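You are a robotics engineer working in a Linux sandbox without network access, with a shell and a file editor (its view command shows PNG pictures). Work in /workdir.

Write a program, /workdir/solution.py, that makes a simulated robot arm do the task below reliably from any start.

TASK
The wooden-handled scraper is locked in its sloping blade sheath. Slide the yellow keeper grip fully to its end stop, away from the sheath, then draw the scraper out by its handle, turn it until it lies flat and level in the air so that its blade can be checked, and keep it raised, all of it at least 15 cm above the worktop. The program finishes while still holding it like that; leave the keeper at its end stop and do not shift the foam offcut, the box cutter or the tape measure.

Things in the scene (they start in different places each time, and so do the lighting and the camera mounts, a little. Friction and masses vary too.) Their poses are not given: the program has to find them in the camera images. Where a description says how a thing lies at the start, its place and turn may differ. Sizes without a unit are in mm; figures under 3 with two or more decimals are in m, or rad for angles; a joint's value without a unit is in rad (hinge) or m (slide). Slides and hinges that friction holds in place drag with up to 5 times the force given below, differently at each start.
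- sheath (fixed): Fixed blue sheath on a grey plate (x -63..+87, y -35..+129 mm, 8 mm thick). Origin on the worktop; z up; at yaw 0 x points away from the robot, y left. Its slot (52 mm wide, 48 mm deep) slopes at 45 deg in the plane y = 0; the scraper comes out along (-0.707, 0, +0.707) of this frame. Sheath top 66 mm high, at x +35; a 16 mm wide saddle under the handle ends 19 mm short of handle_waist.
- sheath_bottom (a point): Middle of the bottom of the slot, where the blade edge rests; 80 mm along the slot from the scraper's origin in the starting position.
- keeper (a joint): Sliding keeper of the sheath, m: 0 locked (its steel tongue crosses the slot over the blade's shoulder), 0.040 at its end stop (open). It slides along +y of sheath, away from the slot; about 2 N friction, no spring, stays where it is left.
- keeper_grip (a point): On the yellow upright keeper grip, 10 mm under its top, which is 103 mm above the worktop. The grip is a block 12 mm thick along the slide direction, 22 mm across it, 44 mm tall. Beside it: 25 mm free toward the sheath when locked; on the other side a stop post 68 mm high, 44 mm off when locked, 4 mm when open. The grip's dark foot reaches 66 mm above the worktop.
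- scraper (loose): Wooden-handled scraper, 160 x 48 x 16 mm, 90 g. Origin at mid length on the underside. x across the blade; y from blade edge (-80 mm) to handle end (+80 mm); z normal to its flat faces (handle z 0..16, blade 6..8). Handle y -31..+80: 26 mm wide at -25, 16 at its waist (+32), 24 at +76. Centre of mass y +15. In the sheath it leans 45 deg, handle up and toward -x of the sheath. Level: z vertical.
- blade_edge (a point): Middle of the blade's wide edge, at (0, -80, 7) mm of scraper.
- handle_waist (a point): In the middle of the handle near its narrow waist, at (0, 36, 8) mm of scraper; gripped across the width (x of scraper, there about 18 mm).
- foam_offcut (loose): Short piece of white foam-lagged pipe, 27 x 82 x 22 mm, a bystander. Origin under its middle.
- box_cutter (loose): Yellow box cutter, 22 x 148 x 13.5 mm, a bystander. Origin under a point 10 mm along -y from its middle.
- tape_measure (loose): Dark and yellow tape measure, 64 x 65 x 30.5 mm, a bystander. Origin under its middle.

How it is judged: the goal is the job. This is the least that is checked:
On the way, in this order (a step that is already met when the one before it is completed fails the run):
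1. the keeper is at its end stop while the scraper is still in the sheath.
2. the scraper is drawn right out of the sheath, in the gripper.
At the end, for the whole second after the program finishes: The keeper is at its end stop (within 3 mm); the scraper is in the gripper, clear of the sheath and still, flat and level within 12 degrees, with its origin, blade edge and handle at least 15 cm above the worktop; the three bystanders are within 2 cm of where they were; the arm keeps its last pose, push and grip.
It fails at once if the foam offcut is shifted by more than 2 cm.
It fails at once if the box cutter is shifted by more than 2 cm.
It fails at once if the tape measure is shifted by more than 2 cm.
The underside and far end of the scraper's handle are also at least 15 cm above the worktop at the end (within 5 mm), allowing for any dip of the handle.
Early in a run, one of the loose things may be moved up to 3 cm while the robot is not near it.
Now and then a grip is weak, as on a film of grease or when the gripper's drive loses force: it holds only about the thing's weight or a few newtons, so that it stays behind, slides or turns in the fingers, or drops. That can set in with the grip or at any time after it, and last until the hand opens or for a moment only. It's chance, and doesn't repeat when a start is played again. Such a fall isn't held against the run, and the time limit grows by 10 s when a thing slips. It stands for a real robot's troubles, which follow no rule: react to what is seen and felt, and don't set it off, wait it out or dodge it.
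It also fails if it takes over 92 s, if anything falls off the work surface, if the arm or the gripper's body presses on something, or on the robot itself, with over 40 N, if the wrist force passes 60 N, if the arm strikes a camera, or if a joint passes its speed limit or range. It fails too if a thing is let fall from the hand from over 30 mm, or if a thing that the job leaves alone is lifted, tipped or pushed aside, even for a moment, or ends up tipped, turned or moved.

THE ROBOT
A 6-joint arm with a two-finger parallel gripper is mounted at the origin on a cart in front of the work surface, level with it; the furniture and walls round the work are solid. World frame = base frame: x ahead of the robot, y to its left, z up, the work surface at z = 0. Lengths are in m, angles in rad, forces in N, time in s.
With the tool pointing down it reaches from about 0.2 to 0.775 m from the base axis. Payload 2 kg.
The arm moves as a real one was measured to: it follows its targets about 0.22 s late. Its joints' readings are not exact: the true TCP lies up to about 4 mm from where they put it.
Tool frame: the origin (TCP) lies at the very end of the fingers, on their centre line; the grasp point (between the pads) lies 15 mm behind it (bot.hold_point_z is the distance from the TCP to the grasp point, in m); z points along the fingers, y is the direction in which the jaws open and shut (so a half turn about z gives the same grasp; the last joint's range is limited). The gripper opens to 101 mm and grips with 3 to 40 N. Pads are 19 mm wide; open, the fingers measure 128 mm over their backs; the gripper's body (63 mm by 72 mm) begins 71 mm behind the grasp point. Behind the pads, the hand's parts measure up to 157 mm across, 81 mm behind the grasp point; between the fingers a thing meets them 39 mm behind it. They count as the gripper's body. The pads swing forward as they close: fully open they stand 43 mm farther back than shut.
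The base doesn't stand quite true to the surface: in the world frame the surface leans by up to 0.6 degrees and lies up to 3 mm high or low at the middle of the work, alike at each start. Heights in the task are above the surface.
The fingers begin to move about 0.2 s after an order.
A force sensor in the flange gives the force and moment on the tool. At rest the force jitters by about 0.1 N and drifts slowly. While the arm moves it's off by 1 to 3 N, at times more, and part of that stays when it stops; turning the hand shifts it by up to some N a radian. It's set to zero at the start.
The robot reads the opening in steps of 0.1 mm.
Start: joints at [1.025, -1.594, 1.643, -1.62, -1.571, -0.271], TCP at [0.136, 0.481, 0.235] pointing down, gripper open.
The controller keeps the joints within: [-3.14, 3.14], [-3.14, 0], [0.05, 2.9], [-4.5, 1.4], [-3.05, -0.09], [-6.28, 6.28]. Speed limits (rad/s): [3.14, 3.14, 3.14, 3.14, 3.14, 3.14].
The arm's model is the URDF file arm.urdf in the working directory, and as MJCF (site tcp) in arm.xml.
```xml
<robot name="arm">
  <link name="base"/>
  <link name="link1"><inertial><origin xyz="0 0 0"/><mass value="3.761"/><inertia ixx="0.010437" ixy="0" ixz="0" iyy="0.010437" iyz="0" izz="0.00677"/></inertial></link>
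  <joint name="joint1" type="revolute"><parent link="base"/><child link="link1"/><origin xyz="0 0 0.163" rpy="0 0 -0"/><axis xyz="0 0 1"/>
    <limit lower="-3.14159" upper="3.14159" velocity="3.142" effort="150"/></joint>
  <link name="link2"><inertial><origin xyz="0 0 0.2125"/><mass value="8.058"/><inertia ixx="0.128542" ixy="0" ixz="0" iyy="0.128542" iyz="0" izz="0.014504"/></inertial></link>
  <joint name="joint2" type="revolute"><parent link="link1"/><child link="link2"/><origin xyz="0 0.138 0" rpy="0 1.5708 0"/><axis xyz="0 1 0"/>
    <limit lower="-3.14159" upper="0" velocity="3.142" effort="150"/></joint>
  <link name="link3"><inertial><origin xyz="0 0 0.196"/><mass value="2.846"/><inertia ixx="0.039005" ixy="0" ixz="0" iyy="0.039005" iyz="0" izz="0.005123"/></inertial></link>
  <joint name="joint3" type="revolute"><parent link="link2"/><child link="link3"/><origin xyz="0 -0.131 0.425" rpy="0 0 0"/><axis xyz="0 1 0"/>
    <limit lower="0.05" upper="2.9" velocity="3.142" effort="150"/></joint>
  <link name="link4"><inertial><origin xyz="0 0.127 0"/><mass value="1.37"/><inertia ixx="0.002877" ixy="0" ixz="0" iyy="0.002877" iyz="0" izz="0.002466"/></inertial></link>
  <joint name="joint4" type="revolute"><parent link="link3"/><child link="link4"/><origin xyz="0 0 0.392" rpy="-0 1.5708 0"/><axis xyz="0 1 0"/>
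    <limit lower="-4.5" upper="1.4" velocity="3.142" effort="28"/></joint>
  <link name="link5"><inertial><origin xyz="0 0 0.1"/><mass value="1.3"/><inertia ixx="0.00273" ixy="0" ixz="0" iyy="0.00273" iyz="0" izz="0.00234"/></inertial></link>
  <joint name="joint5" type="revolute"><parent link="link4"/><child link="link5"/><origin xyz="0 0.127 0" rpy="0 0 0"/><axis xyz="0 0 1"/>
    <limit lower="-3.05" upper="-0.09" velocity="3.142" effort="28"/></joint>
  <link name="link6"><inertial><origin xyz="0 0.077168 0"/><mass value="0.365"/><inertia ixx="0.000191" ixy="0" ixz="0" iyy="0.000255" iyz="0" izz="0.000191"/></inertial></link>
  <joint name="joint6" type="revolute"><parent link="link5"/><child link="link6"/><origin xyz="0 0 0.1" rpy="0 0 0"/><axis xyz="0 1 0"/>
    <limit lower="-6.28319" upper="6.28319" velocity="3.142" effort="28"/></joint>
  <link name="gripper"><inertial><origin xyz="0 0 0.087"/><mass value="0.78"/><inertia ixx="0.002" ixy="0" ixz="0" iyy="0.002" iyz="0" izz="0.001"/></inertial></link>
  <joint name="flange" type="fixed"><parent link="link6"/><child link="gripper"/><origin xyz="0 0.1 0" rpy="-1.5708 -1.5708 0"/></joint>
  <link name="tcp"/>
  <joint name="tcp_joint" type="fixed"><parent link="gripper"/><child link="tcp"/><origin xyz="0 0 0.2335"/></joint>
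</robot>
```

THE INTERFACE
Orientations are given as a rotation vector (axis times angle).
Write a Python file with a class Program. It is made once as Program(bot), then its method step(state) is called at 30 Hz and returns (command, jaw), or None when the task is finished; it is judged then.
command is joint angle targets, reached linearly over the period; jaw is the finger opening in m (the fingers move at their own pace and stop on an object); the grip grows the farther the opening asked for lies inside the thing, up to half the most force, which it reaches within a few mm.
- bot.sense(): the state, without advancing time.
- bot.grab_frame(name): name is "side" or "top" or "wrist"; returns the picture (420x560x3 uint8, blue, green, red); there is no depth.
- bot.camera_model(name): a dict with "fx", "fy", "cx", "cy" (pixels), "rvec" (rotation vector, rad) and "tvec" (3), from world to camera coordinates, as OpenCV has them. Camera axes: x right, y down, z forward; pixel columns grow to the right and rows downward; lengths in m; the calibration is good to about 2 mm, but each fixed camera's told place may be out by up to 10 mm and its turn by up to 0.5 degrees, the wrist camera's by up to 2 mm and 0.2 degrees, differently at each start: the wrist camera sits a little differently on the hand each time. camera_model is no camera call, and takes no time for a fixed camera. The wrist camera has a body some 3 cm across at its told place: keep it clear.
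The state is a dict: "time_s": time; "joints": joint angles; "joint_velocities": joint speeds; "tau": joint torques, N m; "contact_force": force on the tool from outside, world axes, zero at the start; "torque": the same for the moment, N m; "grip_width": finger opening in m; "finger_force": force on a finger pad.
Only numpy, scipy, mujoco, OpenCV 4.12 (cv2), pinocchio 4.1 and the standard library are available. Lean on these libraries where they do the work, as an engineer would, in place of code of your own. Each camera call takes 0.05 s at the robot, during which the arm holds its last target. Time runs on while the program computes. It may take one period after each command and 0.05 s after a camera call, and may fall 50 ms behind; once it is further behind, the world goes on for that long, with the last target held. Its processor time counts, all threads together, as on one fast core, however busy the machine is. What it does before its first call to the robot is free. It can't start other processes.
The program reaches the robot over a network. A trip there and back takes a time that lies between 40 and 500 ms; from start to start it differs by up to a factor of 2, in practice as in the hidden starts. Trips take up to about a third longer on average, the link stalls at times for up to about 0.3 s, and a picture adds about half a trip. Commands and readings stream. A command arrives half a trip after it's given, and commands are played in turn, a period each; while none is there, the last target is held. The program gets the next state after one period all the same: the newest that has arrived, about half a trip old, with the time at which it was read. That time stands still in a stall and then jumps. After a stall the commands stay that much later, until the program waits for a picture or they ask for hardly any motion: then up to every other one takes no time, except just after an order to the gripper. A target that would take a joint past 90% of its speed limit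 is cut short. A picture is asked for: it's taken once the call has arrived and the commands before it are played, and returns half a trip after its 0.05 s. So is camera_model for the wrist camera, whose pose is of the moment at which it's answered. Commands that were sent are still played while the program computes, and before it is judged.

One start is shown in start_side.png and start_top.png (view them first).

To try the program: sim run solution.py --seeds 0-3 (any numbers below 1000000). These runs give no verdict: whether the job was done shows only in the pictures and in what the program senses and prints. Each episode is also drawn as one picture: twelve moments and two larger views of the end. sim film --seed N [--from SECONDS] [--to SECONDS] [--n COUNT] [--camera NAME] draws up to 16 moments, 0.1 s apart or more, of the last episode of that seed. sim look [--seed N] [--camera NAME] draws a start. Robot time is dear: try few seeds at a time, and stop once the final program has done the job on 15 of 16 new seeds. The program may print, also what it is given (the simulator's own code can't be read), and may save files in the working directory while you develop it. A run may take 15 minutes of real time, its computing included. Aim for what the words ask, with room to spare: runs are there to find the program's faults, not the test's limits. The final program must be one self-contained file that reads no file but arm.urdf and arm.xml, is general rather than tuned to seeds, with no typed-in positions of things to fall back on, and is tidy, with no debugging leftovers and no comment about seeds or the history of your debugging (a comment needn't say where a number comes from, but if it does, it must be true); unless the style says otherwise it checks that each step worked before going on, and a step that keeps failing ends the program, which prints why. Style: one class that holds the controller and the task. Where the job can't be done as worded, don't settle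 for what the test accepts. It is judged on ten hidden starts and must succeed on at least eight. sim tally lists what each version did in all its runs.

View /workdir/start_side.png

View /workdir/start_top.png

```bash
cd /workdir; ls -la; cat arm.xml; sim --help; nproc; python -V
```

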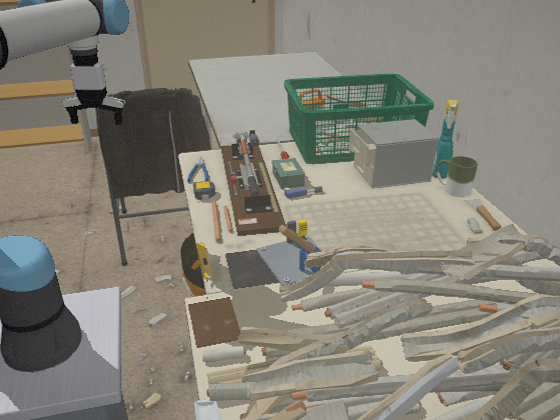

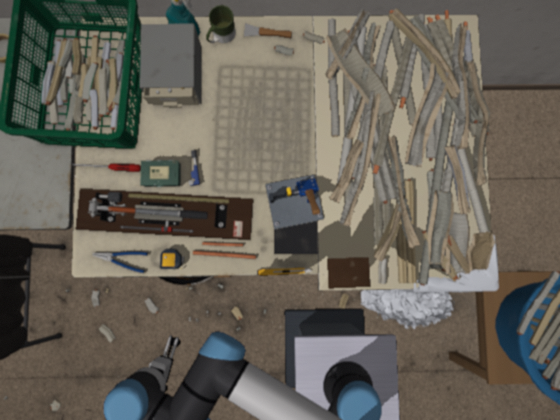

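```text
total 716
drwxr-xr-x  3 agent agent   4096 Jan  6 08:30 .
drwxr-xr-x 23 root  root    4096 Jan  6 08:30 ..
-rw-r--r--  1 agent agent   2854 Jan  1  1970 arm.urdf
-rw-r--r--  1 agent agent   1909 Jan  1  1970 arm.xml
drwxr-xr-x  2 agent agent   4096 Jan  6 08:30 pics
-rw-r--r--  1 agent agent 387994 Jan  1  1970 start_side.png
-rw-r--r--  1 agent agent 322404 Jan  1  1970 start_top.png
<mujoco model="arm">
  <compiler angle="radian" eulerseq="XYZ"/>
  <worldbody>
    <body name="link1" pos="0 0 0.163" euler="0 0 -0">
      <joint name="joint1" axis="0 0 1" range="-3.14159 3.14159" armature="2.91"/>
      <inertial pos="0 0 0" mass="3.761" fullinertia="0.010437 0.010437 0.00677 0 0 0"/>
      <body name="link2" pos="0 0.138 0" euler="0 1.5708 0">
        <joint name="joint2" axis="0 1 0" range="-3.14159 0" armature="2.91"/>
        <inertial pos="0 0 0.2125" mass="8.058" fullinertia="0.128542 0.128542 0.014504 0 0 0"/>
        <body name="link3" pos="0 -0.131 0.425" euler="0 0 0">
          <joint name="joint3" axis="0 1 0" range="0.05 2.9" armature="2.58"/>
          <inertial pos="0 0 0.196" mass="2.846" fullinertia="0.039005 0.039005 0.005123 0 0 0"/>
          <body name="link4" pos="0 0 0.392" euler="-0 1.5708 0">
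            <joint name="joint4" axis="0 1 0" range="-4.5 1.4" armature="0.302"/>
            <inertial pos="0 0.127 0" mass="1.37" fullinertia="0.002877 0.002877 0.002466 0 0 0"/>
            <body name="link5" pos="0 0.127 0" euler="0 0 0">
              <joint name="joint5" axis="0 0 1" range="-3.05 -0.09" armature="0.297"/>
              <inertial pos="0 0 0.1" mass="1.3" fullinertia="0.00273 0.00273 0.00234 0 0 0"/>
              <body name="link6" pos="0 0 0.1" euler="0 0 0">
                <joint name="joint6" axis="0 1 0" range="-6.28319 6.28319" armature="0.292"/>
                <inertial pos="0 0.077168 0" mass="0.365" fullinertia="0.000191 0.000255 0.000191 0 0 0"/>
                <body name="gripper" pos="0 0.1 0" euler="-1.5708 -1.5708 0">
                  <inertial pos="0 0 0.087" mass="0.78" diaginertia="0.002 0.002 0.001"/>
                  <site name="tcp" pos="0 0 0.2335"/>
                </body>
              </body>
            </body>
          </body>
        </body>
      </body>
    </body>
  </worldbody>
</mujoco>usage: sim [-h] {run,look,film,tally} ...

positional arguments:
  {run,look,film,tally}

options:
  -h, --help            show this help message and exit
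4
Python 3.13.15
```

```bash
cd /workdir; for c in run look film tally; do sim $c --help; done; ls pics; sim look --seed 1; sim look --seed 1 --camera wrist; ls pics
```

```text
usage: sim run [-h] [--seeds SEEDS] [--film] program

positional arguments:
  program

options:
  -h, --help     show this help message and exit
  --seeds SEEDS
  --film
usage: sim look [-h] [--seed SEED] [--camera CAMERA]

options:
  -h, --help       show this help message and exit
  --seed SEED
  --camera CAMERA
usage: sim film [-h] [--seed SEED] [--from START] [--to STOP] [--n N]
                [--camera CAMERA]

options:
  -h, --help       show this help message and exit
  --seed SEED
  --from START
  --to STOP
  --n N
  --camera CAMERA
usage: sim tally [-h] [program]

positional arguments:
  program

options:
  -h, --help  show this help message and exit
picture: /workdir/pics/look_1.png
picture: /workdir/pics/look_2.png
look_1.png
look_2.png
```

View /workdir/pics/look_1.png

View /workdir/pics/look_2.png

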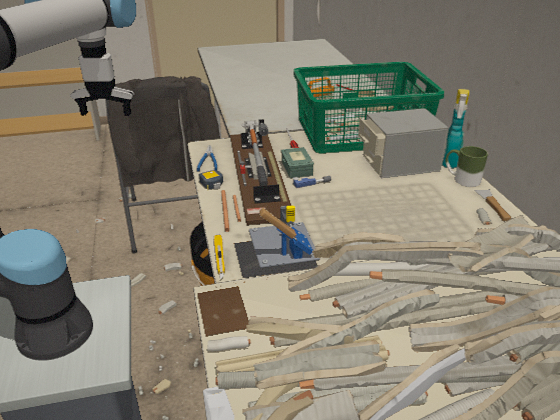

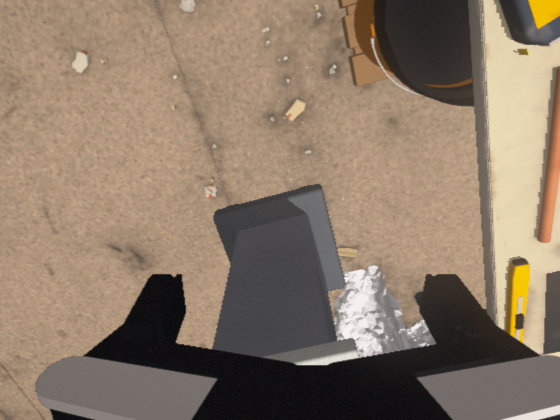

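```bash
cd /workdir; mkdir -p dev; cat > dev/probe0.py <<'E'
import numpy as np, cv2, pickle, time, os
class Program:
    def __init__(s,bot):
        s.bot=bot
        print([a for a in dir(bot) if not a.startswith('_')], bot.hold_point_z)
    def step(s,st):
        d={'st':st}
        for n in ['top','side','wrist']:
            d[n]=(s.bot.grab_frame(n),s.bot.camera_model(n)); print(n,d[n][1], s.bot.sense()['time_s'])
        print(st)
        k=len([f for f in os.listdir('/workdir/dev') if f.startswith('p0_')])
        pickle.dump(d,open('/workdir/dev/p0_%d_%d.pk'%(k,os.getpid()),'wb'))
        return None
E
sim run dev/probe0.py --seeds 0-3; ls dev
```

```text
seed 0: ran (3.08 s)
  peaks (forces smoothed over 0.04 s; joint_speed as a share of its limit): {'wrist_N': 0.02, 'joint_speed': 0.0}
  printed:
    ['PlanningError', 'camera_model', 'grab_frame', 'hold_point_z', 'sense'] 0.015
    top {'fx': 443.98364918926455, 'fy': 443.98364918926455, 'cx': 280.4353471853521, 'cy': 214.72336565798244, 'rvec': array([ 2.17731295, -2.17710207,  0.10555289]), 'tvec': array([0.23445735, 0.5403052 , 1.35877856])} 0.3667
    side {'fx': 530.419278983354, 'fy': 530.419278983354, 'cx': 273.84281293071245, 'cy': 217.39595847504506, 'rvec': array([ 2.10960519, -0.2712038 ,  0.1113289 ]), 'tvec': array([-0.44499602,  0.25921469,  1.08625215])} 0.8417
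    wrist {'fx': 372.3011183520641, 'fy': 372.3011183520641, 'cx': 278.74654173726884, 'cy': 213.49497388366086, 'rvec': array([-2.69118242,  0.37245538,  0.07999911]), 'tvec': array([0.01119003, 0.37206616, 0.61814501])} 1.6417
    {'time_s': 0.0, 'joints': array([ 1.024692, -1.5939  ,  1.6434  , -1.6203  , -1.5708  , -0.271308]), 'joint_velocities': array([ 0.00086909, -0.00050147, -0.00176919, -0.0013618 , -0.00165204,
           -0.00046856]), 'tau': array([-1.54770048e-01, -2.12123327e+01, -2.25171504e+01, -2.44317249e+00,
           -9.35250738e-03,  1.48584335e-02]), 'contact_force': array([0., 0., 0.]), 'torque': array([-3.60222632e-05, -5.06844752e-04,  3.06595662e-04]), 'finger_force': 0.0, 'grip_width': 0.10076399999999999}
seed 1: ran (3.55 s)
  peaks (forces smoothed over 0.04 s; joint_speed as a share of its limit): {'wrist_N': 0.02, 'joint_speed': 0.0}
  printed:
    ['PlanningError', 'camera_model', 'grab_frame', 'hold_point_z', 'sense'] 0.015
    top {'fx': 443.98364918926455, 'fy': 443.98364918926455, 'cx': 280.4353471853521, 'cy': 214.72336565798244, 'rvec': array([ 2.16996798, -2.21130681,  0.08168808]), 'tvec': array([0.23130643, 0.49720104, 1.36476711])} 0.425
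    side {'fx': 530.419278983354, 'fy': 530.419278983354, 'cx': 273.84281293071245, 'cy': 217.39595847504506, 'rvec': array([ 2.14746295, -0.25050703,  0.11162566]), 'tvec': array([-0.45822835,  0.23679847,  1.10365859])} 1.0417
    wrist {'fx': 372.3011183520641, 'fy': 372.3011183520641, 'cx': 278.74654173726884, 'cy': 213.49497388366086, 'rvec': array([-2.69118277,  0.37245569,  0.07999896]), 'tvec': array([0.0111907 , 0.37206652, 0.61814476])} 2.0333
    {'time_s': 0.0, 'joints': array([ 1.024704, -1.5939  ,  1.6434  , -1.6203  , -1.5708  , -0.271296]), 'joint_velocities': array([-0.0003885 ,  0.00038505, -0.00150097, -0.00068061,  0.00184744,
            0.00111823]), 'tau': array([ -0.14670779, -21.26108512, -22.49874951,  -2.43765122,
             0.03173098,   0.03460877]), 'contact_force': array([0., 0., 0.]), 'torque': array([0.00587462, 0.00391619, 0.00221362]), 'finger_force': 0.0, 'grip_width': 0.10076399999999999}
seed 2: ran (3.72 s)
  peaks (forces smoothed over 0.04 s; joint_speed as a share of its limit): {'wrist_N': 0.02, 'joint_speed': 0.0}
  printed:
    ['PlanningError', 'camera_model', 'grab_frame', 'hold_point_z', 'sense'] 0.015
    top {'fx': 443.98364918926455, 'fy': 443.98364918926455, 'cx': 280.4353471853521, 'cy': 214.72336565798244, 'rvec': array([ 2.14165988, -2.2071437 ,  0.09696984]), 'tvec': array([0.23901244, 0.51890845, 1.385246  ])} 0.4417
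    side {'fx': 530.419278983354, 'fy': 530.419278983354, 'cx': 273.84281293071245, 'cy': 217.39595847504506, 'rvec': array([ 2.10452197, -0.25162211,  0.11593434]), 'tvec': array([-0.4661779 ,  0.28134263,  1.09038863])} 1.1083
    wrist {'fx': 372.3011183520641, 'fy': 372.3011183520641, 'cx': 278.74654173726884, 'cy': 213.49497388366086, 'rvec': array([-2.69118276,  0.37245544,  0.07999892]), 'tvec': array([0.01119084, 0.37206641, 0.61814474])} 2.2167
    {'time_s': 0.0, 'joints': array([ 1.024704, -1.5939  ,  1.6434  , -1.6203  , -1.5708  , -0.271296]), 'joint_velocities': array([-6.15284871e-04, -7.50384709e-04,  1.20844633e-03,  5.12277157e-05,
            9.66257993e-04, -1.80577437e-03]), 'tau': array([-1.54636488e-01, -2.12938571e+01, -2.25186033e+01, -2.44391365e+00,
           -5.97900197e-03, -2.67937649e-02]), 'contact_force': array([0., 0., 0.]), 'torque': array([-9.01820650e-05,  8.53453777e-04,  6.43583905e-04]), 'finger_force': 0.0, 'grip_width': 0.10076399999999999}
seed 3: ran (3.76 s)
  peaks (forces smoothed over 0.04 s; joint_speed as a share of its limit): {'wrist_N': 0.02, 'joint_speed': 0.0}
  printed:
    ['PlanningError', 'camera_model', 'grab_frame', 'hold_point_z', 'sense'] 0.015
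    top {'fx': 443.98364918926455, 'fy': 443.98364918926455, 'cx': 280.4353471853521, 'cy': 214.72336565798244, 'rvec': array([ 2.1714769 , -2.19818096,  0.08517482]), 'tvec': array([0.22451803, 0.51577962, 1.38693888])} 0.4583
    side {'fx': 530.419278983354, 'fy': 530.419278983354, 'cx': 273.84281293071245, 'cy': 217.39595847504506, 'rvec': array([ 2.13128423, -0.22455569,  0.1527336 ]), 'tvec': array([-0.46964344,  0.23486037,  1.09242287])} 1.15
    wrist {'fx': 372.3011183520641, 'fy': 372.3011183520641, 'cx': 278.74654173726884, 'cy': 213.49497388366086, 'rvec': array([-2.6911824 ,  0.3724555 ,  0.07999912]), 'tvec': array([0.01119022, 0.37206636, 0.61814485])} 2.2417
    {'time_s': 0.0, 'joints': array([ 1.024704, -1.5939  ,  1.6434  , -1.6203  , -1.5708  , -0.271296]), 'joint_velocities': array([-0.00091478,  0.0009731 ,  0.000251  ,  0.00041324, -0.00049494,
           -0.00137871]), 'tau': array([-1.85753534e-01, -2.13489172e+01, -2.25269791e+01, -2.40220320e+00,
            1.15650655e-02, -5.34452464e-03]), 'contact_force': array([0., 0., 0.]), 'torque': array([-0.00462476,  0.00072436,  0.00352557]), 'finger_force': 0.0, 'grip_width': 0.10076399999999999}
4 run
p0_0_940.pk
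p0_1_934.pk
p0_2_938.pk
p0_3_937.pk
probe0.py
```

```bash
cd /workdir; cat > dev/a0.py <<'E'
import numpy as np, cv2, pickle, glob, mujoco
from scipy.spatial.transform import Rotation as R
np.set_printoptions(precision=4,suppress=True)
m=mujoco.MjModel.from_xml_path('arm.xml');D=mujoco.MjData(m)
rows=[]
for f in sorted(glob.glob('dev/p0_*')):
    d=pickle.load(open(f,'rb'))
    D.qpos[:]=d['st']['joints'];mujoco.mj_kinematics(m,D)
    p=D.site_xpos[0];Rt=D.site_xmat[0].reshape(3,3)
    for n in ['top','side','wrist']:
        c=d[n][1];Rc=R.from_rotvec(c['rvec']).as_matrix();pc=-Rc.T@c['tvec']
        print(n,pc)
    print(p,Rt,Rt.T@(pc-p),Rt.T@Rc.T,sep='\n')
    a=cv2.resize(d['top'][0][140:300,220:380],None,fx=3,fy=3,interpolation=cv2.INTER_CUBIC)
    b=cv2.resize(d['side'][0][160:320,190:350],None,fx=3,fy=3,interpolation=cv2.INTER_CUBIC)
    rows.append(np.vstack([a,b]))
cv2.imwrite('dev/v.png',np.hstack(rows))
E
python dev/a0.py
```

View /workdir/dev/v.png

```text
top [0.4088 0.2329 1.3935]
side [ 0.2852 -0.8709  0.8027]
wrist [0.1505 0.5757 0.4082]
[0.1357 0.4812 0.235 ]
[[ 0.2713  0.9625  0.    ]
 [ 0.9625 -0.2713 -0.    ]
 [-0.      0.     -1.    ]]
[ 0.0949 -0.0114 -0.1732]
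[[-0.0001 -0.91   -0.4147]
 [ 1.     -0.0004  0.0005]
 [-0.0006 -0.4147  0.91  ]]
top [0.4141 0.2421 1.4011]
side [ 0.2673 -0.8756  0.7791]
wrist [0.1505 0.5757 0.4082]
[0.1357 0.4812 0.235 ]
[[ 0.2713  0.9625  0.    ]
 [ 0.9625 -0.2713 -0.    ]
 [-0.      0.     -1.    ]]
[ 0.0949 -0.0114 -0.1732]
[[-0.0001 -0.91   -0.4147]
 [ 1.     -0.0004  0.0005]
 [-0.0006 -0.4147  0.91  ]]
top [0.4136 0.2234 1.421 ]
side [ 0.267  -0.8742  0.796 ]
wrist [0.1505 0.5757 0.4082]
[0.1357 0.4812 0.235 ]
[[ 0.2713  0.9625  0.    ]
 [ 0.9625 -0.2713 -0.    ]
 [-0.      0.     -1.    ]]
[ 0.0949 -0.0114 -0.1732]
[[-0.0001 -0.91   -0.4147]
 [ 1.     -0.0004  0.0005]
 [-0.0006 -0.4147  0.91  ]]
top [0.3988 0.2236 1.427 ]
side [ 0.2913 -0.8735  0.7984]
wrist [0.1505 0.5757 0.4082]
[0.1357 0.4812 0.235 ]
[[ 0.2713  0.9625  0.    ]
 [ 0.9625 -0.2713 -0.    ]
 [-0.      0.     -1.    ]]
[ 0.0949 -0.0114 -0.1732]
[[-0.0001 -0.91   -0.4147]
 [ 1.     -0.0004  0.0005]
 [-0.0006 -0.4147  0.91  ]]
```

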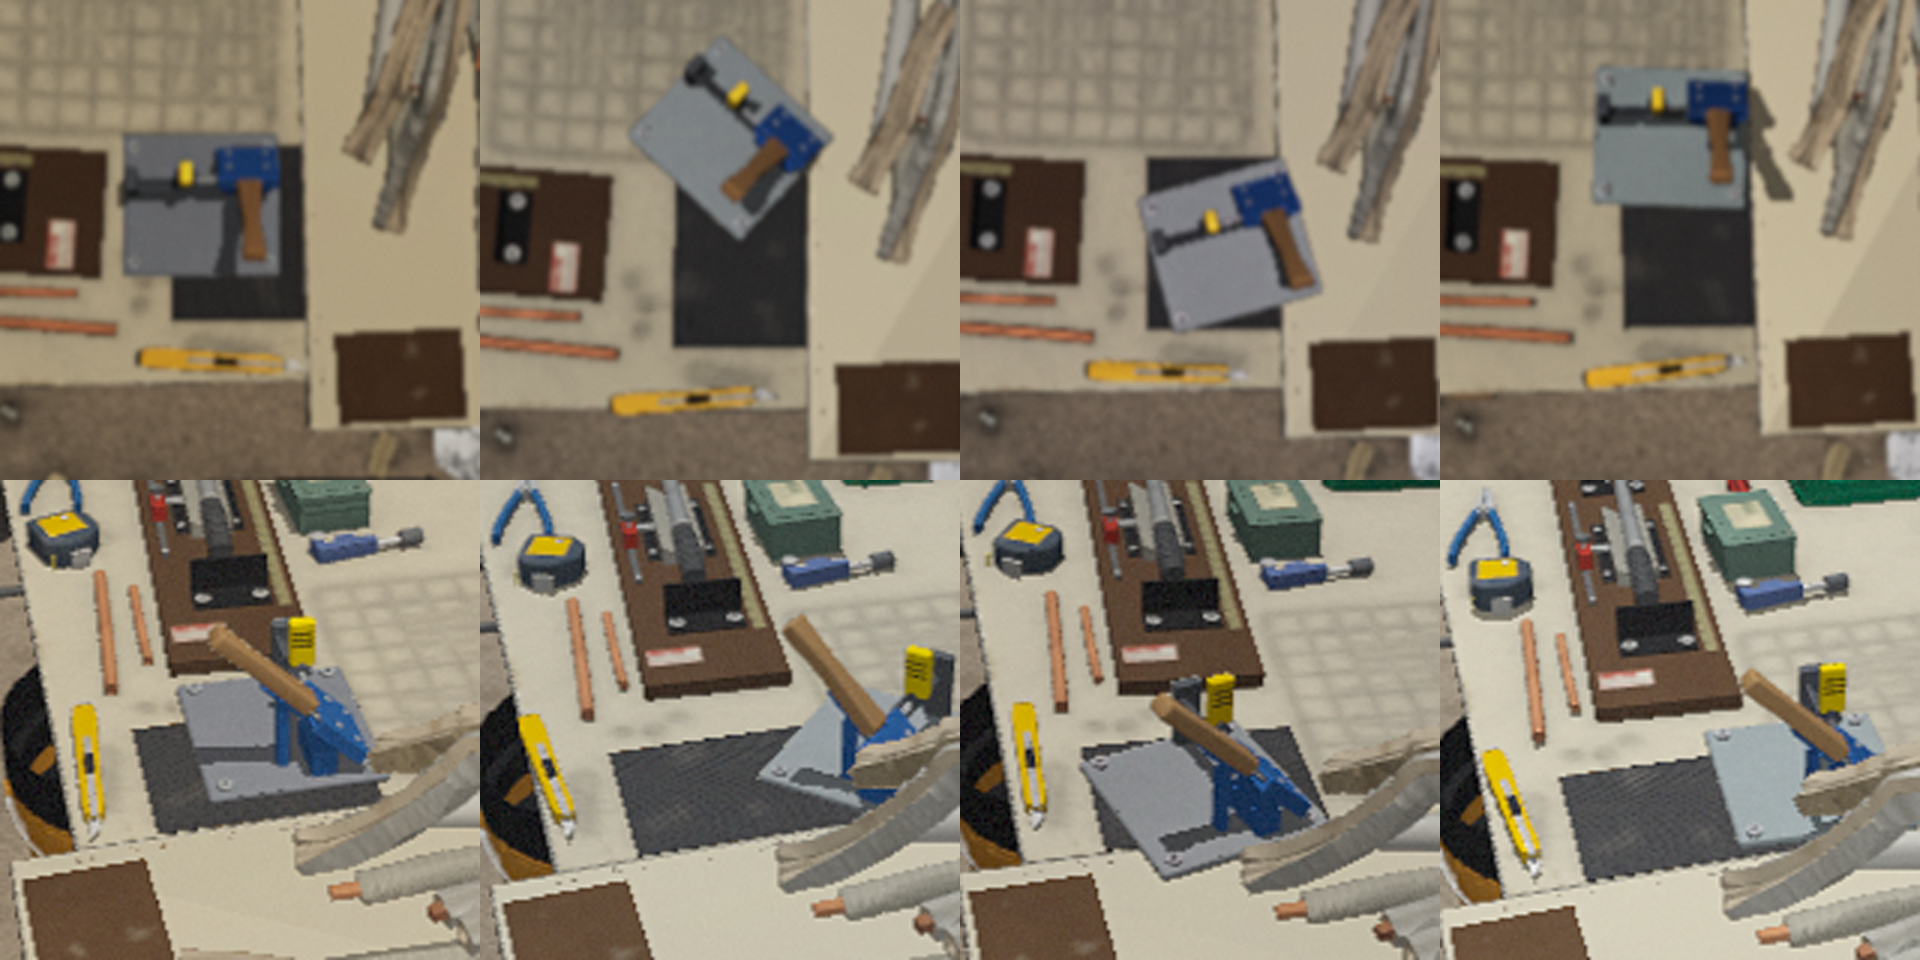

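```bash
cd /workdir; cat > dev/base.py <<'E'
import numpy as np, cv2, pickle, os, mujoco
from scipy.spatial.transform import Rotation as Rot, Slerp
class Base:
    def __init__(s,bot):
        s.bot=bot; s.m=mujoco.MjModel.from_xml_path('arm.xml'); s.d=mujoco.MjData(s.m)
        s.jaw=0.1; s.g=None; s.log=[]; s.shots=[]
    def fk(s,q):
        s.d.qpos[:]=q; mujoco.mj_kinematics(s.m,s.d); return s.d.site_xpos[0].copy(), s.d.site_xmat[0].reshape(3,3).copy()
    def ik(s,p,R,q):
        q=q.copy();J=np.zeros((6,6))
        for i in range(50):
            a,B=s.fk(q); e=np.r_[p-a,Rot.from_matrix(R@B.T).as_rotvec()]
            if abs(e).max()<1e-6:break
            mujoco.mj_comPos(s.m,s.d); mujoco.mj_jacSite(s.m,s.d,J[:3],J[3:],0)
            q+=np.clip(np.linalg.solve(J,e),-.3,.3)
        return q
    def step(s,st):
        s.st=st
        if s.g is None: s.q=st['joints'].copy(); s.g=s.task()
        s.log.append((dict(st),s.q.copy(),s.jaw))
        try: next(s.g)
        except StopIteration:
            pickle.dump(dict(log=s.log,shots=s.shots),open('/workdir/dev/%s_%d.pk'%(s.tag,int(abs(s.bot.camera_model('top')['tvec'][0])*1e5)),'wb')); return None
        return s.q,s.jaw
    def move(s,p,R,v=0.25,w=1.0):
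        a,A=s.fk(s.q); r=Rot.from_matrix(R@A.T).as_rotvec()
        n=int(30*max(0.4,1.5*np.linalg.norm(p-a)/v,1.5*np.linalg.norm(r)/w))
        for i in range(1,n+1):
            t=i/n;t=t*t*(3-2*t)
            s.q=s.ik(a+t*(p-a),Rot.from_rotvec(t*r).as_matrix()@A,s.q); yield
    def wait(s,t):
        for i in range(int(t*30)): yield
    def shot(s,n='wrist'):
        im=s.bot.grab_frame(n);c=s.bot.camera_model(n)
        s.shots.append((n,im,c,s.q.copy(),s.jaw,s.bot.sense()));return im,c
def back(c,uv,z):
    Rc=Rot.from_rotvec(c['rvec']).as_matrix();o=-Rc.T@c['tvec'];d=Rc.T@[(uv[0]-c['cx'])/c['fx'],(uv[1]-c['cy'])/c['fy'],1]
    return o+d*(z-o[2])/d[2]
def tool(yaw,pitch=0):
    return Rot.from_euler('ZY',[yaw,pitch]).as_matrix()@np.diag([1.,-1,-1])
def coarse(im,c):
    h=cv2.cvtColor(im,cv2.COLOR_BGR2HSV)
    def bl(lo,hi,z):
        n,l,st,ce=cv2.connectedComponentsWithStats(cv2.inRange(h,lo,hi))
        return [(st[i,4],back(c,ce[i],z)) for i in range(1,n) if st[i,4]>8]
    best=None
    for a,p in bl((100,130,40),(125,255,255),.05):
        for b,k in bl((22,130,110),(35,255,255),.1):
            if a>100 and .045<np.linalg.norm((p-k)[:2])<.08 and (best is None or a>best[0]): best=(a,p,k)
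    a,p,k=best
    return p,np.arctan2(*(k-p)[[1,0]])-np.pi/2
E
cat dev/base.py > dev/probe1.py; cat >> dev/probe1.py <<'E'
class Program(Base):
    tag='p1'
    def task(s):
        p,yaw=coarse(*s.shot('top')); s.shot('side'); print(p,yaw)
        Z=Rot.from_euler('z',yaw).as_matrix(); p[2]=0
        for off,y,pi,jaw in [((-.02,.03,.22),0,0,.1),((-.02,.03,.16),0,0,.1),((-.06,.0,.15),0,0,.06),((0,.03,.16),1.4,0,.03),((0,.03,.16),-1.4,0,.018),((-.02,.03,.17),0,.4,0.0),((-.06,.03,.17),0,-.6,0.1)]:
            s.jaw=jaw
            yield from s.move(p+Z@off,tool(yaw+y,pi)); yield from s.wait(.6); s.shot()
E
sim run dev/probe1.py --seeds 0-1; ls dev
```

```text
seed 0: ran (26.54 s)
  peaks (forces smoothed over 0.04 s; joint_speed as a share of its limit): {'wrist_N': 0.91, 'joint_speed': 0.37}
  printed:
    [0.62712609 0.10566298 0.05      ] -0.5957413729946054
seed 1: ran (27.49 s)
  peaks (forces smoothed over 0.04 s; joint_speed as a share of its limit): {'wrist_N': 0.91, 'joint_speed': 0.43}
  printed:
    [0.5563573  0.15548935 0.05      ] 0.1525547449336302
seed 0 drawn, picture: /workdir/pics/film_6_0.png
seed 1 drawn, picture: /workdir/pics/film_6_1.png
2 run
a0.py
base.py
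p0_0_940.pk
p0_1_934.pk
p0_2_938.pk
p0_3_937.pk
p1_23130.pk
p1_23445.pk
probe0.py
probe1.py
v.png
```

```bash
cd /workdir; cat > dev/a1.py <<'E'
import pickle,sys,cv2,numpy as np
d=pickle.load(open(sys.argv[1],'rb'))
ims=[s[1] for s in d['shots']]
ims=ims[int(sys.argv[3]):] if len(sys.argv)>3 else ims
while len(ims)%3: ims.append(ims[0]*0)
cv2.imwrite(sys.argv[2],np.vstack([np.hstack(ims[i:i+3]) for i in range(0,len(ims),3)]))
E
python dev/a1.py dev/p1_23130.pk dev/v.png; python dev/a1.py dev/p1_23445.pk dev/v2.png
```

View /workdir/dev/v.png

View /workdir/dev/v2.png

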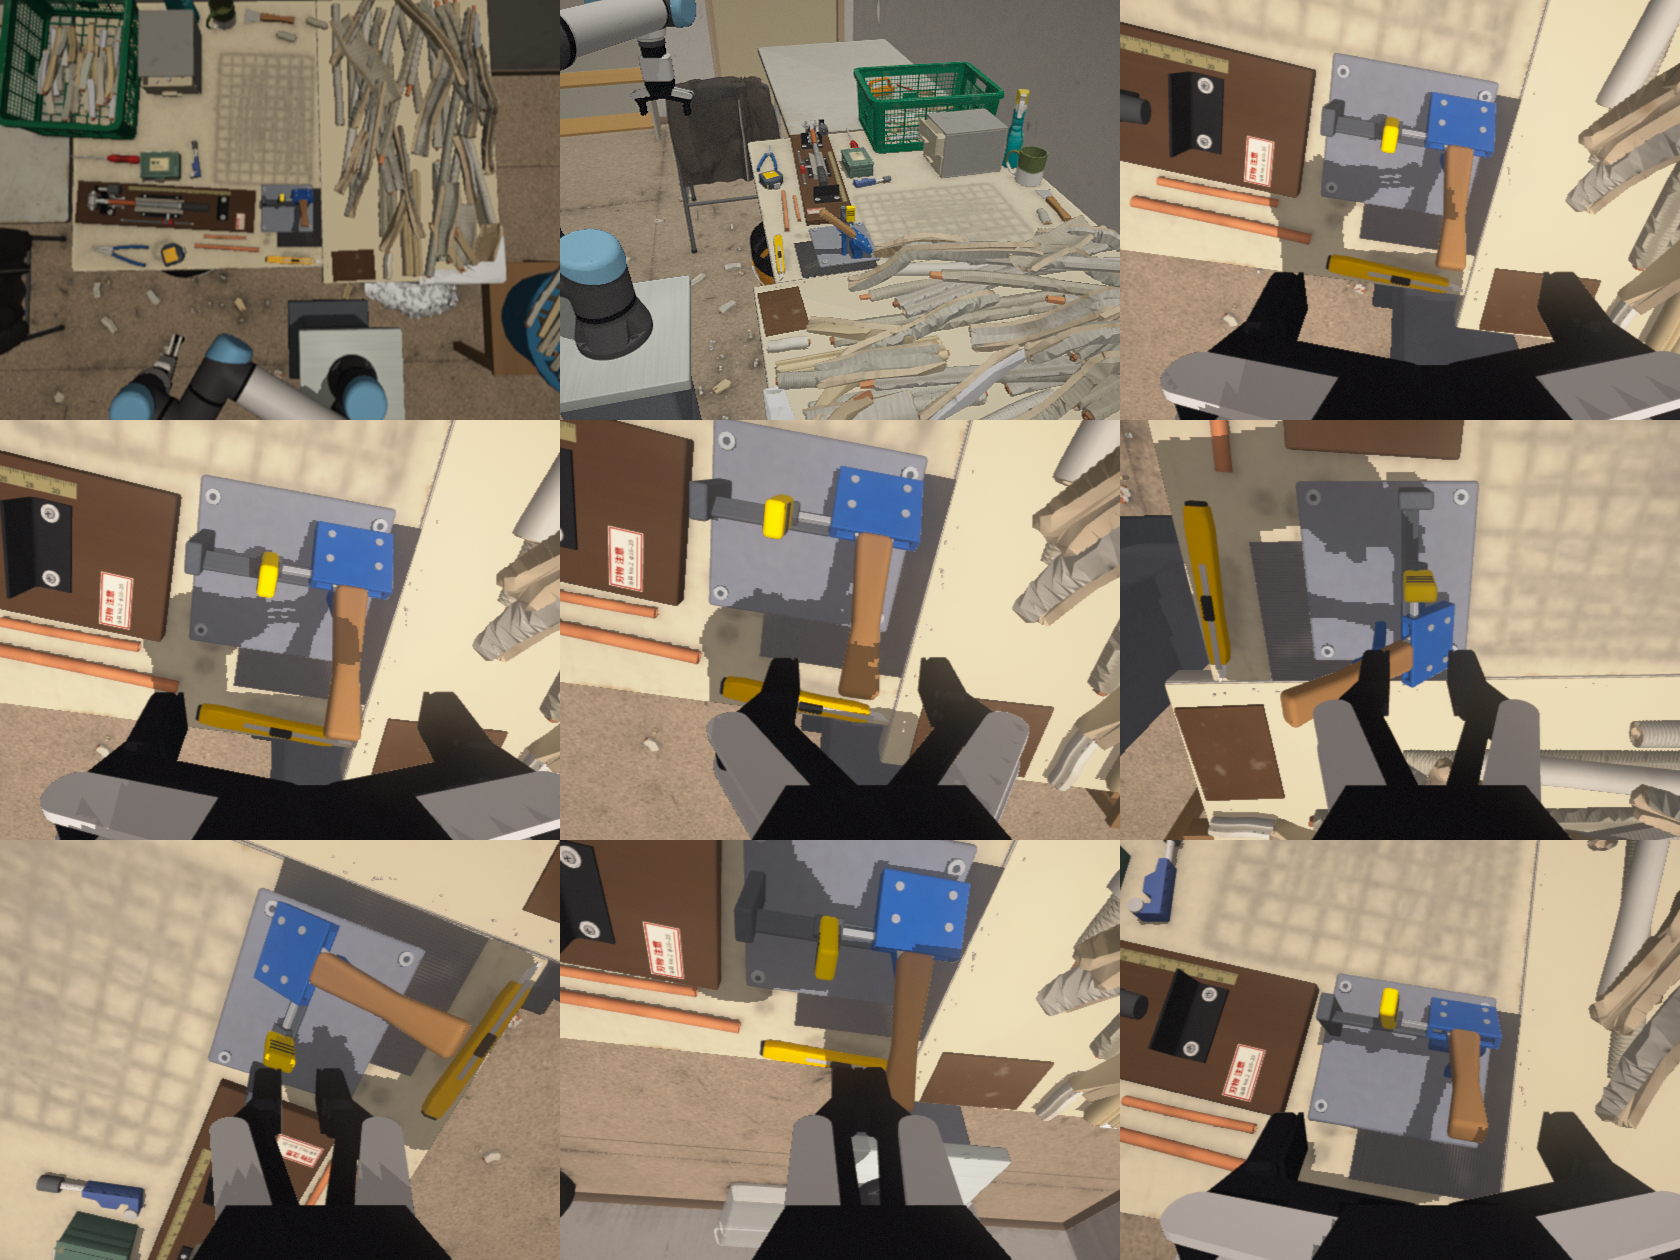

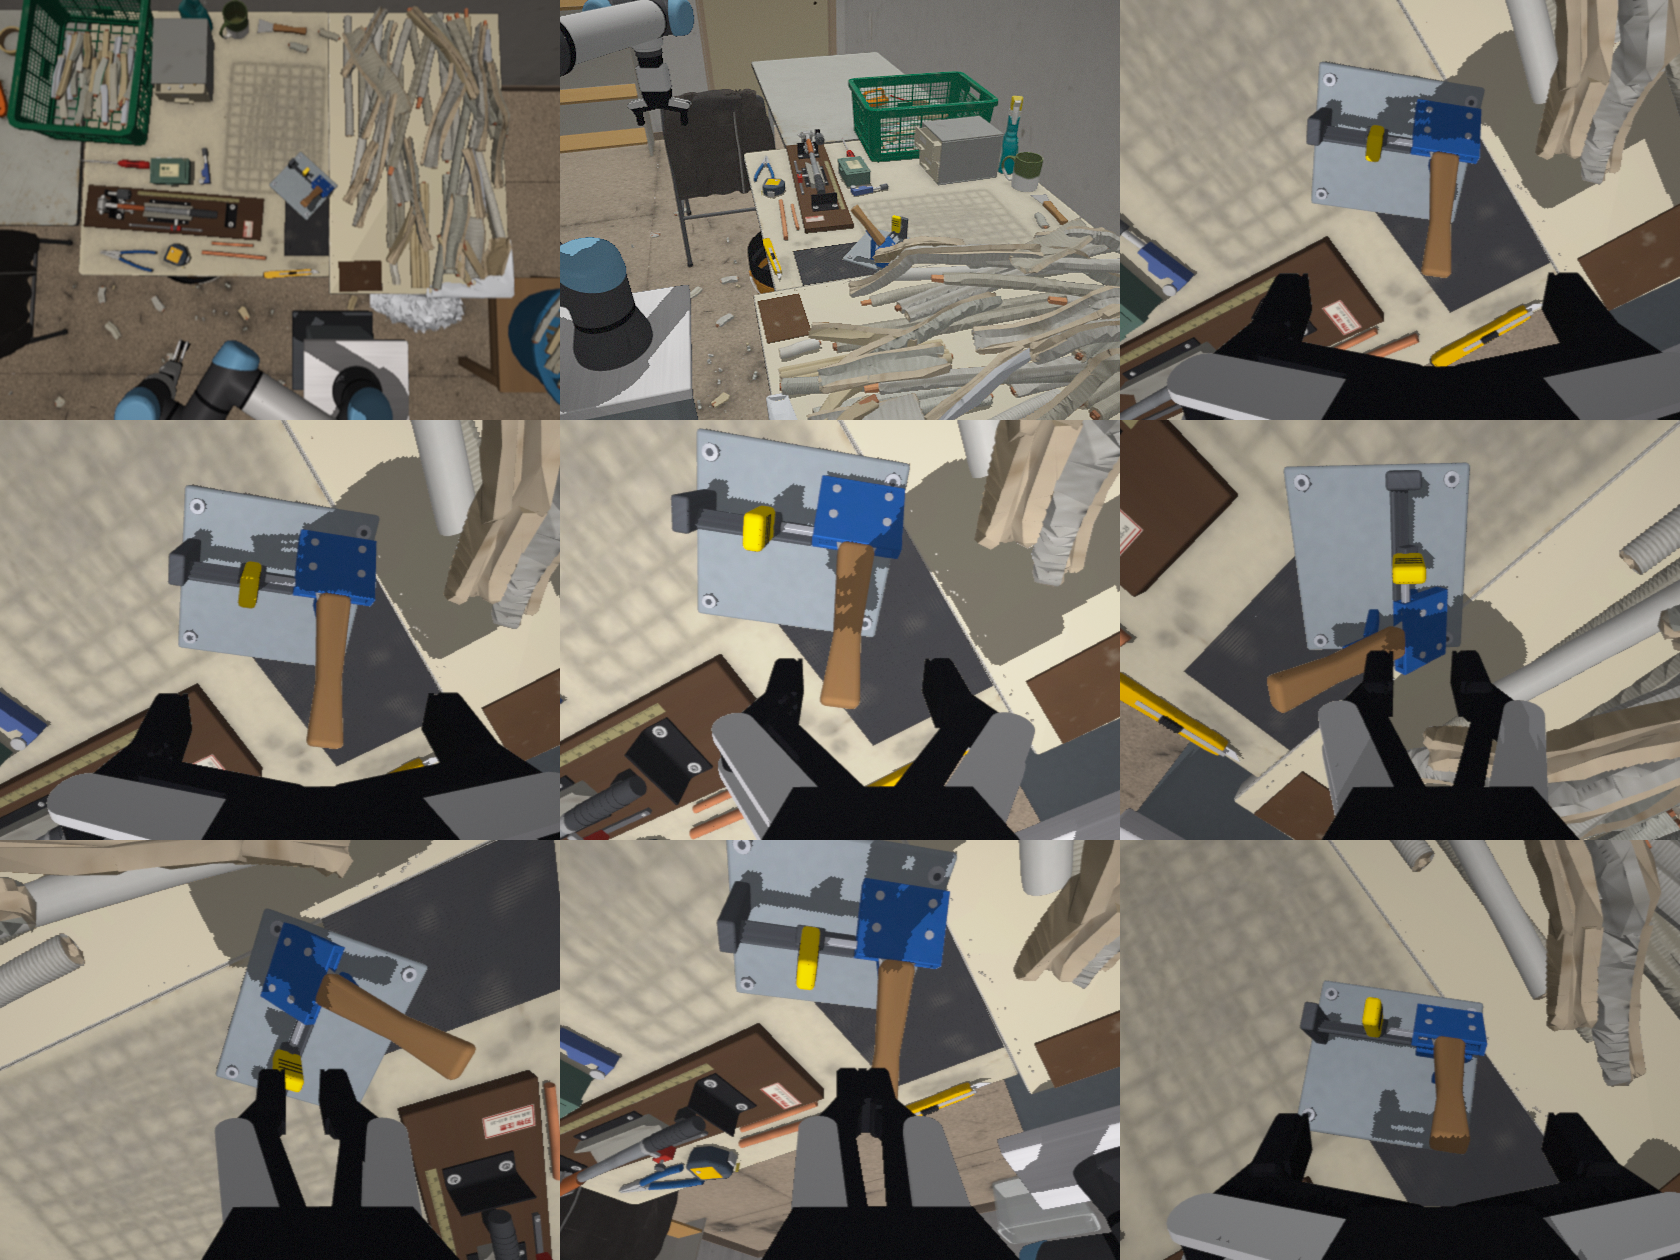

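```bash
cd /workdir; cat > dev/a2.py <<'E'
import pickle,sys,cv2,numpy as np
out=[]
for f in ['dev/p1_23130.pk','dev/p1_23445.pk']:
    d=pickle.load(open(f,'rb'))
    out.append(cv2.resize(d['shots'][4][1][0:300,110:400],None,fx=3,fy=3,interpolation=cv2.INTER_CUBIC))
    for k in (3,4,5,7):
        im=d['shots'][k][1]; h=cv2.cvtColor(im,cv2.COLOR_BGR2HSV)
    h=cv2.cvtColor(d['shots'][4][1],cv2.COLOR_BGR2HSV)
    print(h[60:280:10,300 if '23130' in f else 290]); print(h[100,195:240:3])
cv2.imwrite('dev/v.png',np.hstack(out))
print(h[300,100],h[280,150],h[260,130])
E
python dev/a2.py | tr -d '\n'
```

View /workdir/dev/v.png

```text
[[109 152 176] [108 166 177] [109 168 176] [108 171 174] [108 167 174] [108 170 188] [ 13 122 161] [ 13 127 166] [ 13 131 170] [ 14 133 172] [ 14 135 174] [ 15 138 176] [ 14 141 177] [ 14 141 181] [ 14 140 179] [ 15 142 183] [ 14 141 186] [ 14 134 116] [ 15 132 116] [ 14 134 120] [ 14 136 118] [ 14 135 117]][[158   9 109] [165   5 107] [  0   5 107] [ 24 255 221] [ 28 255 252] [ 28 255 253] [ 28 255 253] [ 28 255 253] [ 28 255 253] [ 26 255 245] [ 22 180 140] [ 19  98  83] [ 21 112 121] [  0  14  94] [  0  15  85]][[107 193 157] [108 192 158] [108 196 160] [107 199 158] [107 196 160] [108 195 162] [108 193 180] [ 15 131 152] [ 15 129 152] [ 15 130 153] [ 15 122  96] [ 15 128 120] [ 14 121  99] [ 15 124 101] [ 14 128 100] [ 16 130 155] [ 15 128 157] [ 16 128 157] [ 15 125 161] [ 14 128 161] [ 15 128 161] [ 14 127 163]][[ 28 255 252] [ 28 255 251] [ 27 255 232] [ 26 255 142] [ 25 225  86] [ 23 192  69] [ 26 255 125] [114  23  56] [116  32  55] [102  20  65] [109  29  96] [108  27  94] [108  27  95] [108  27  95] [106  29  97]][12 84 61] [ 12 107  93] [ 11 104  98]
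```

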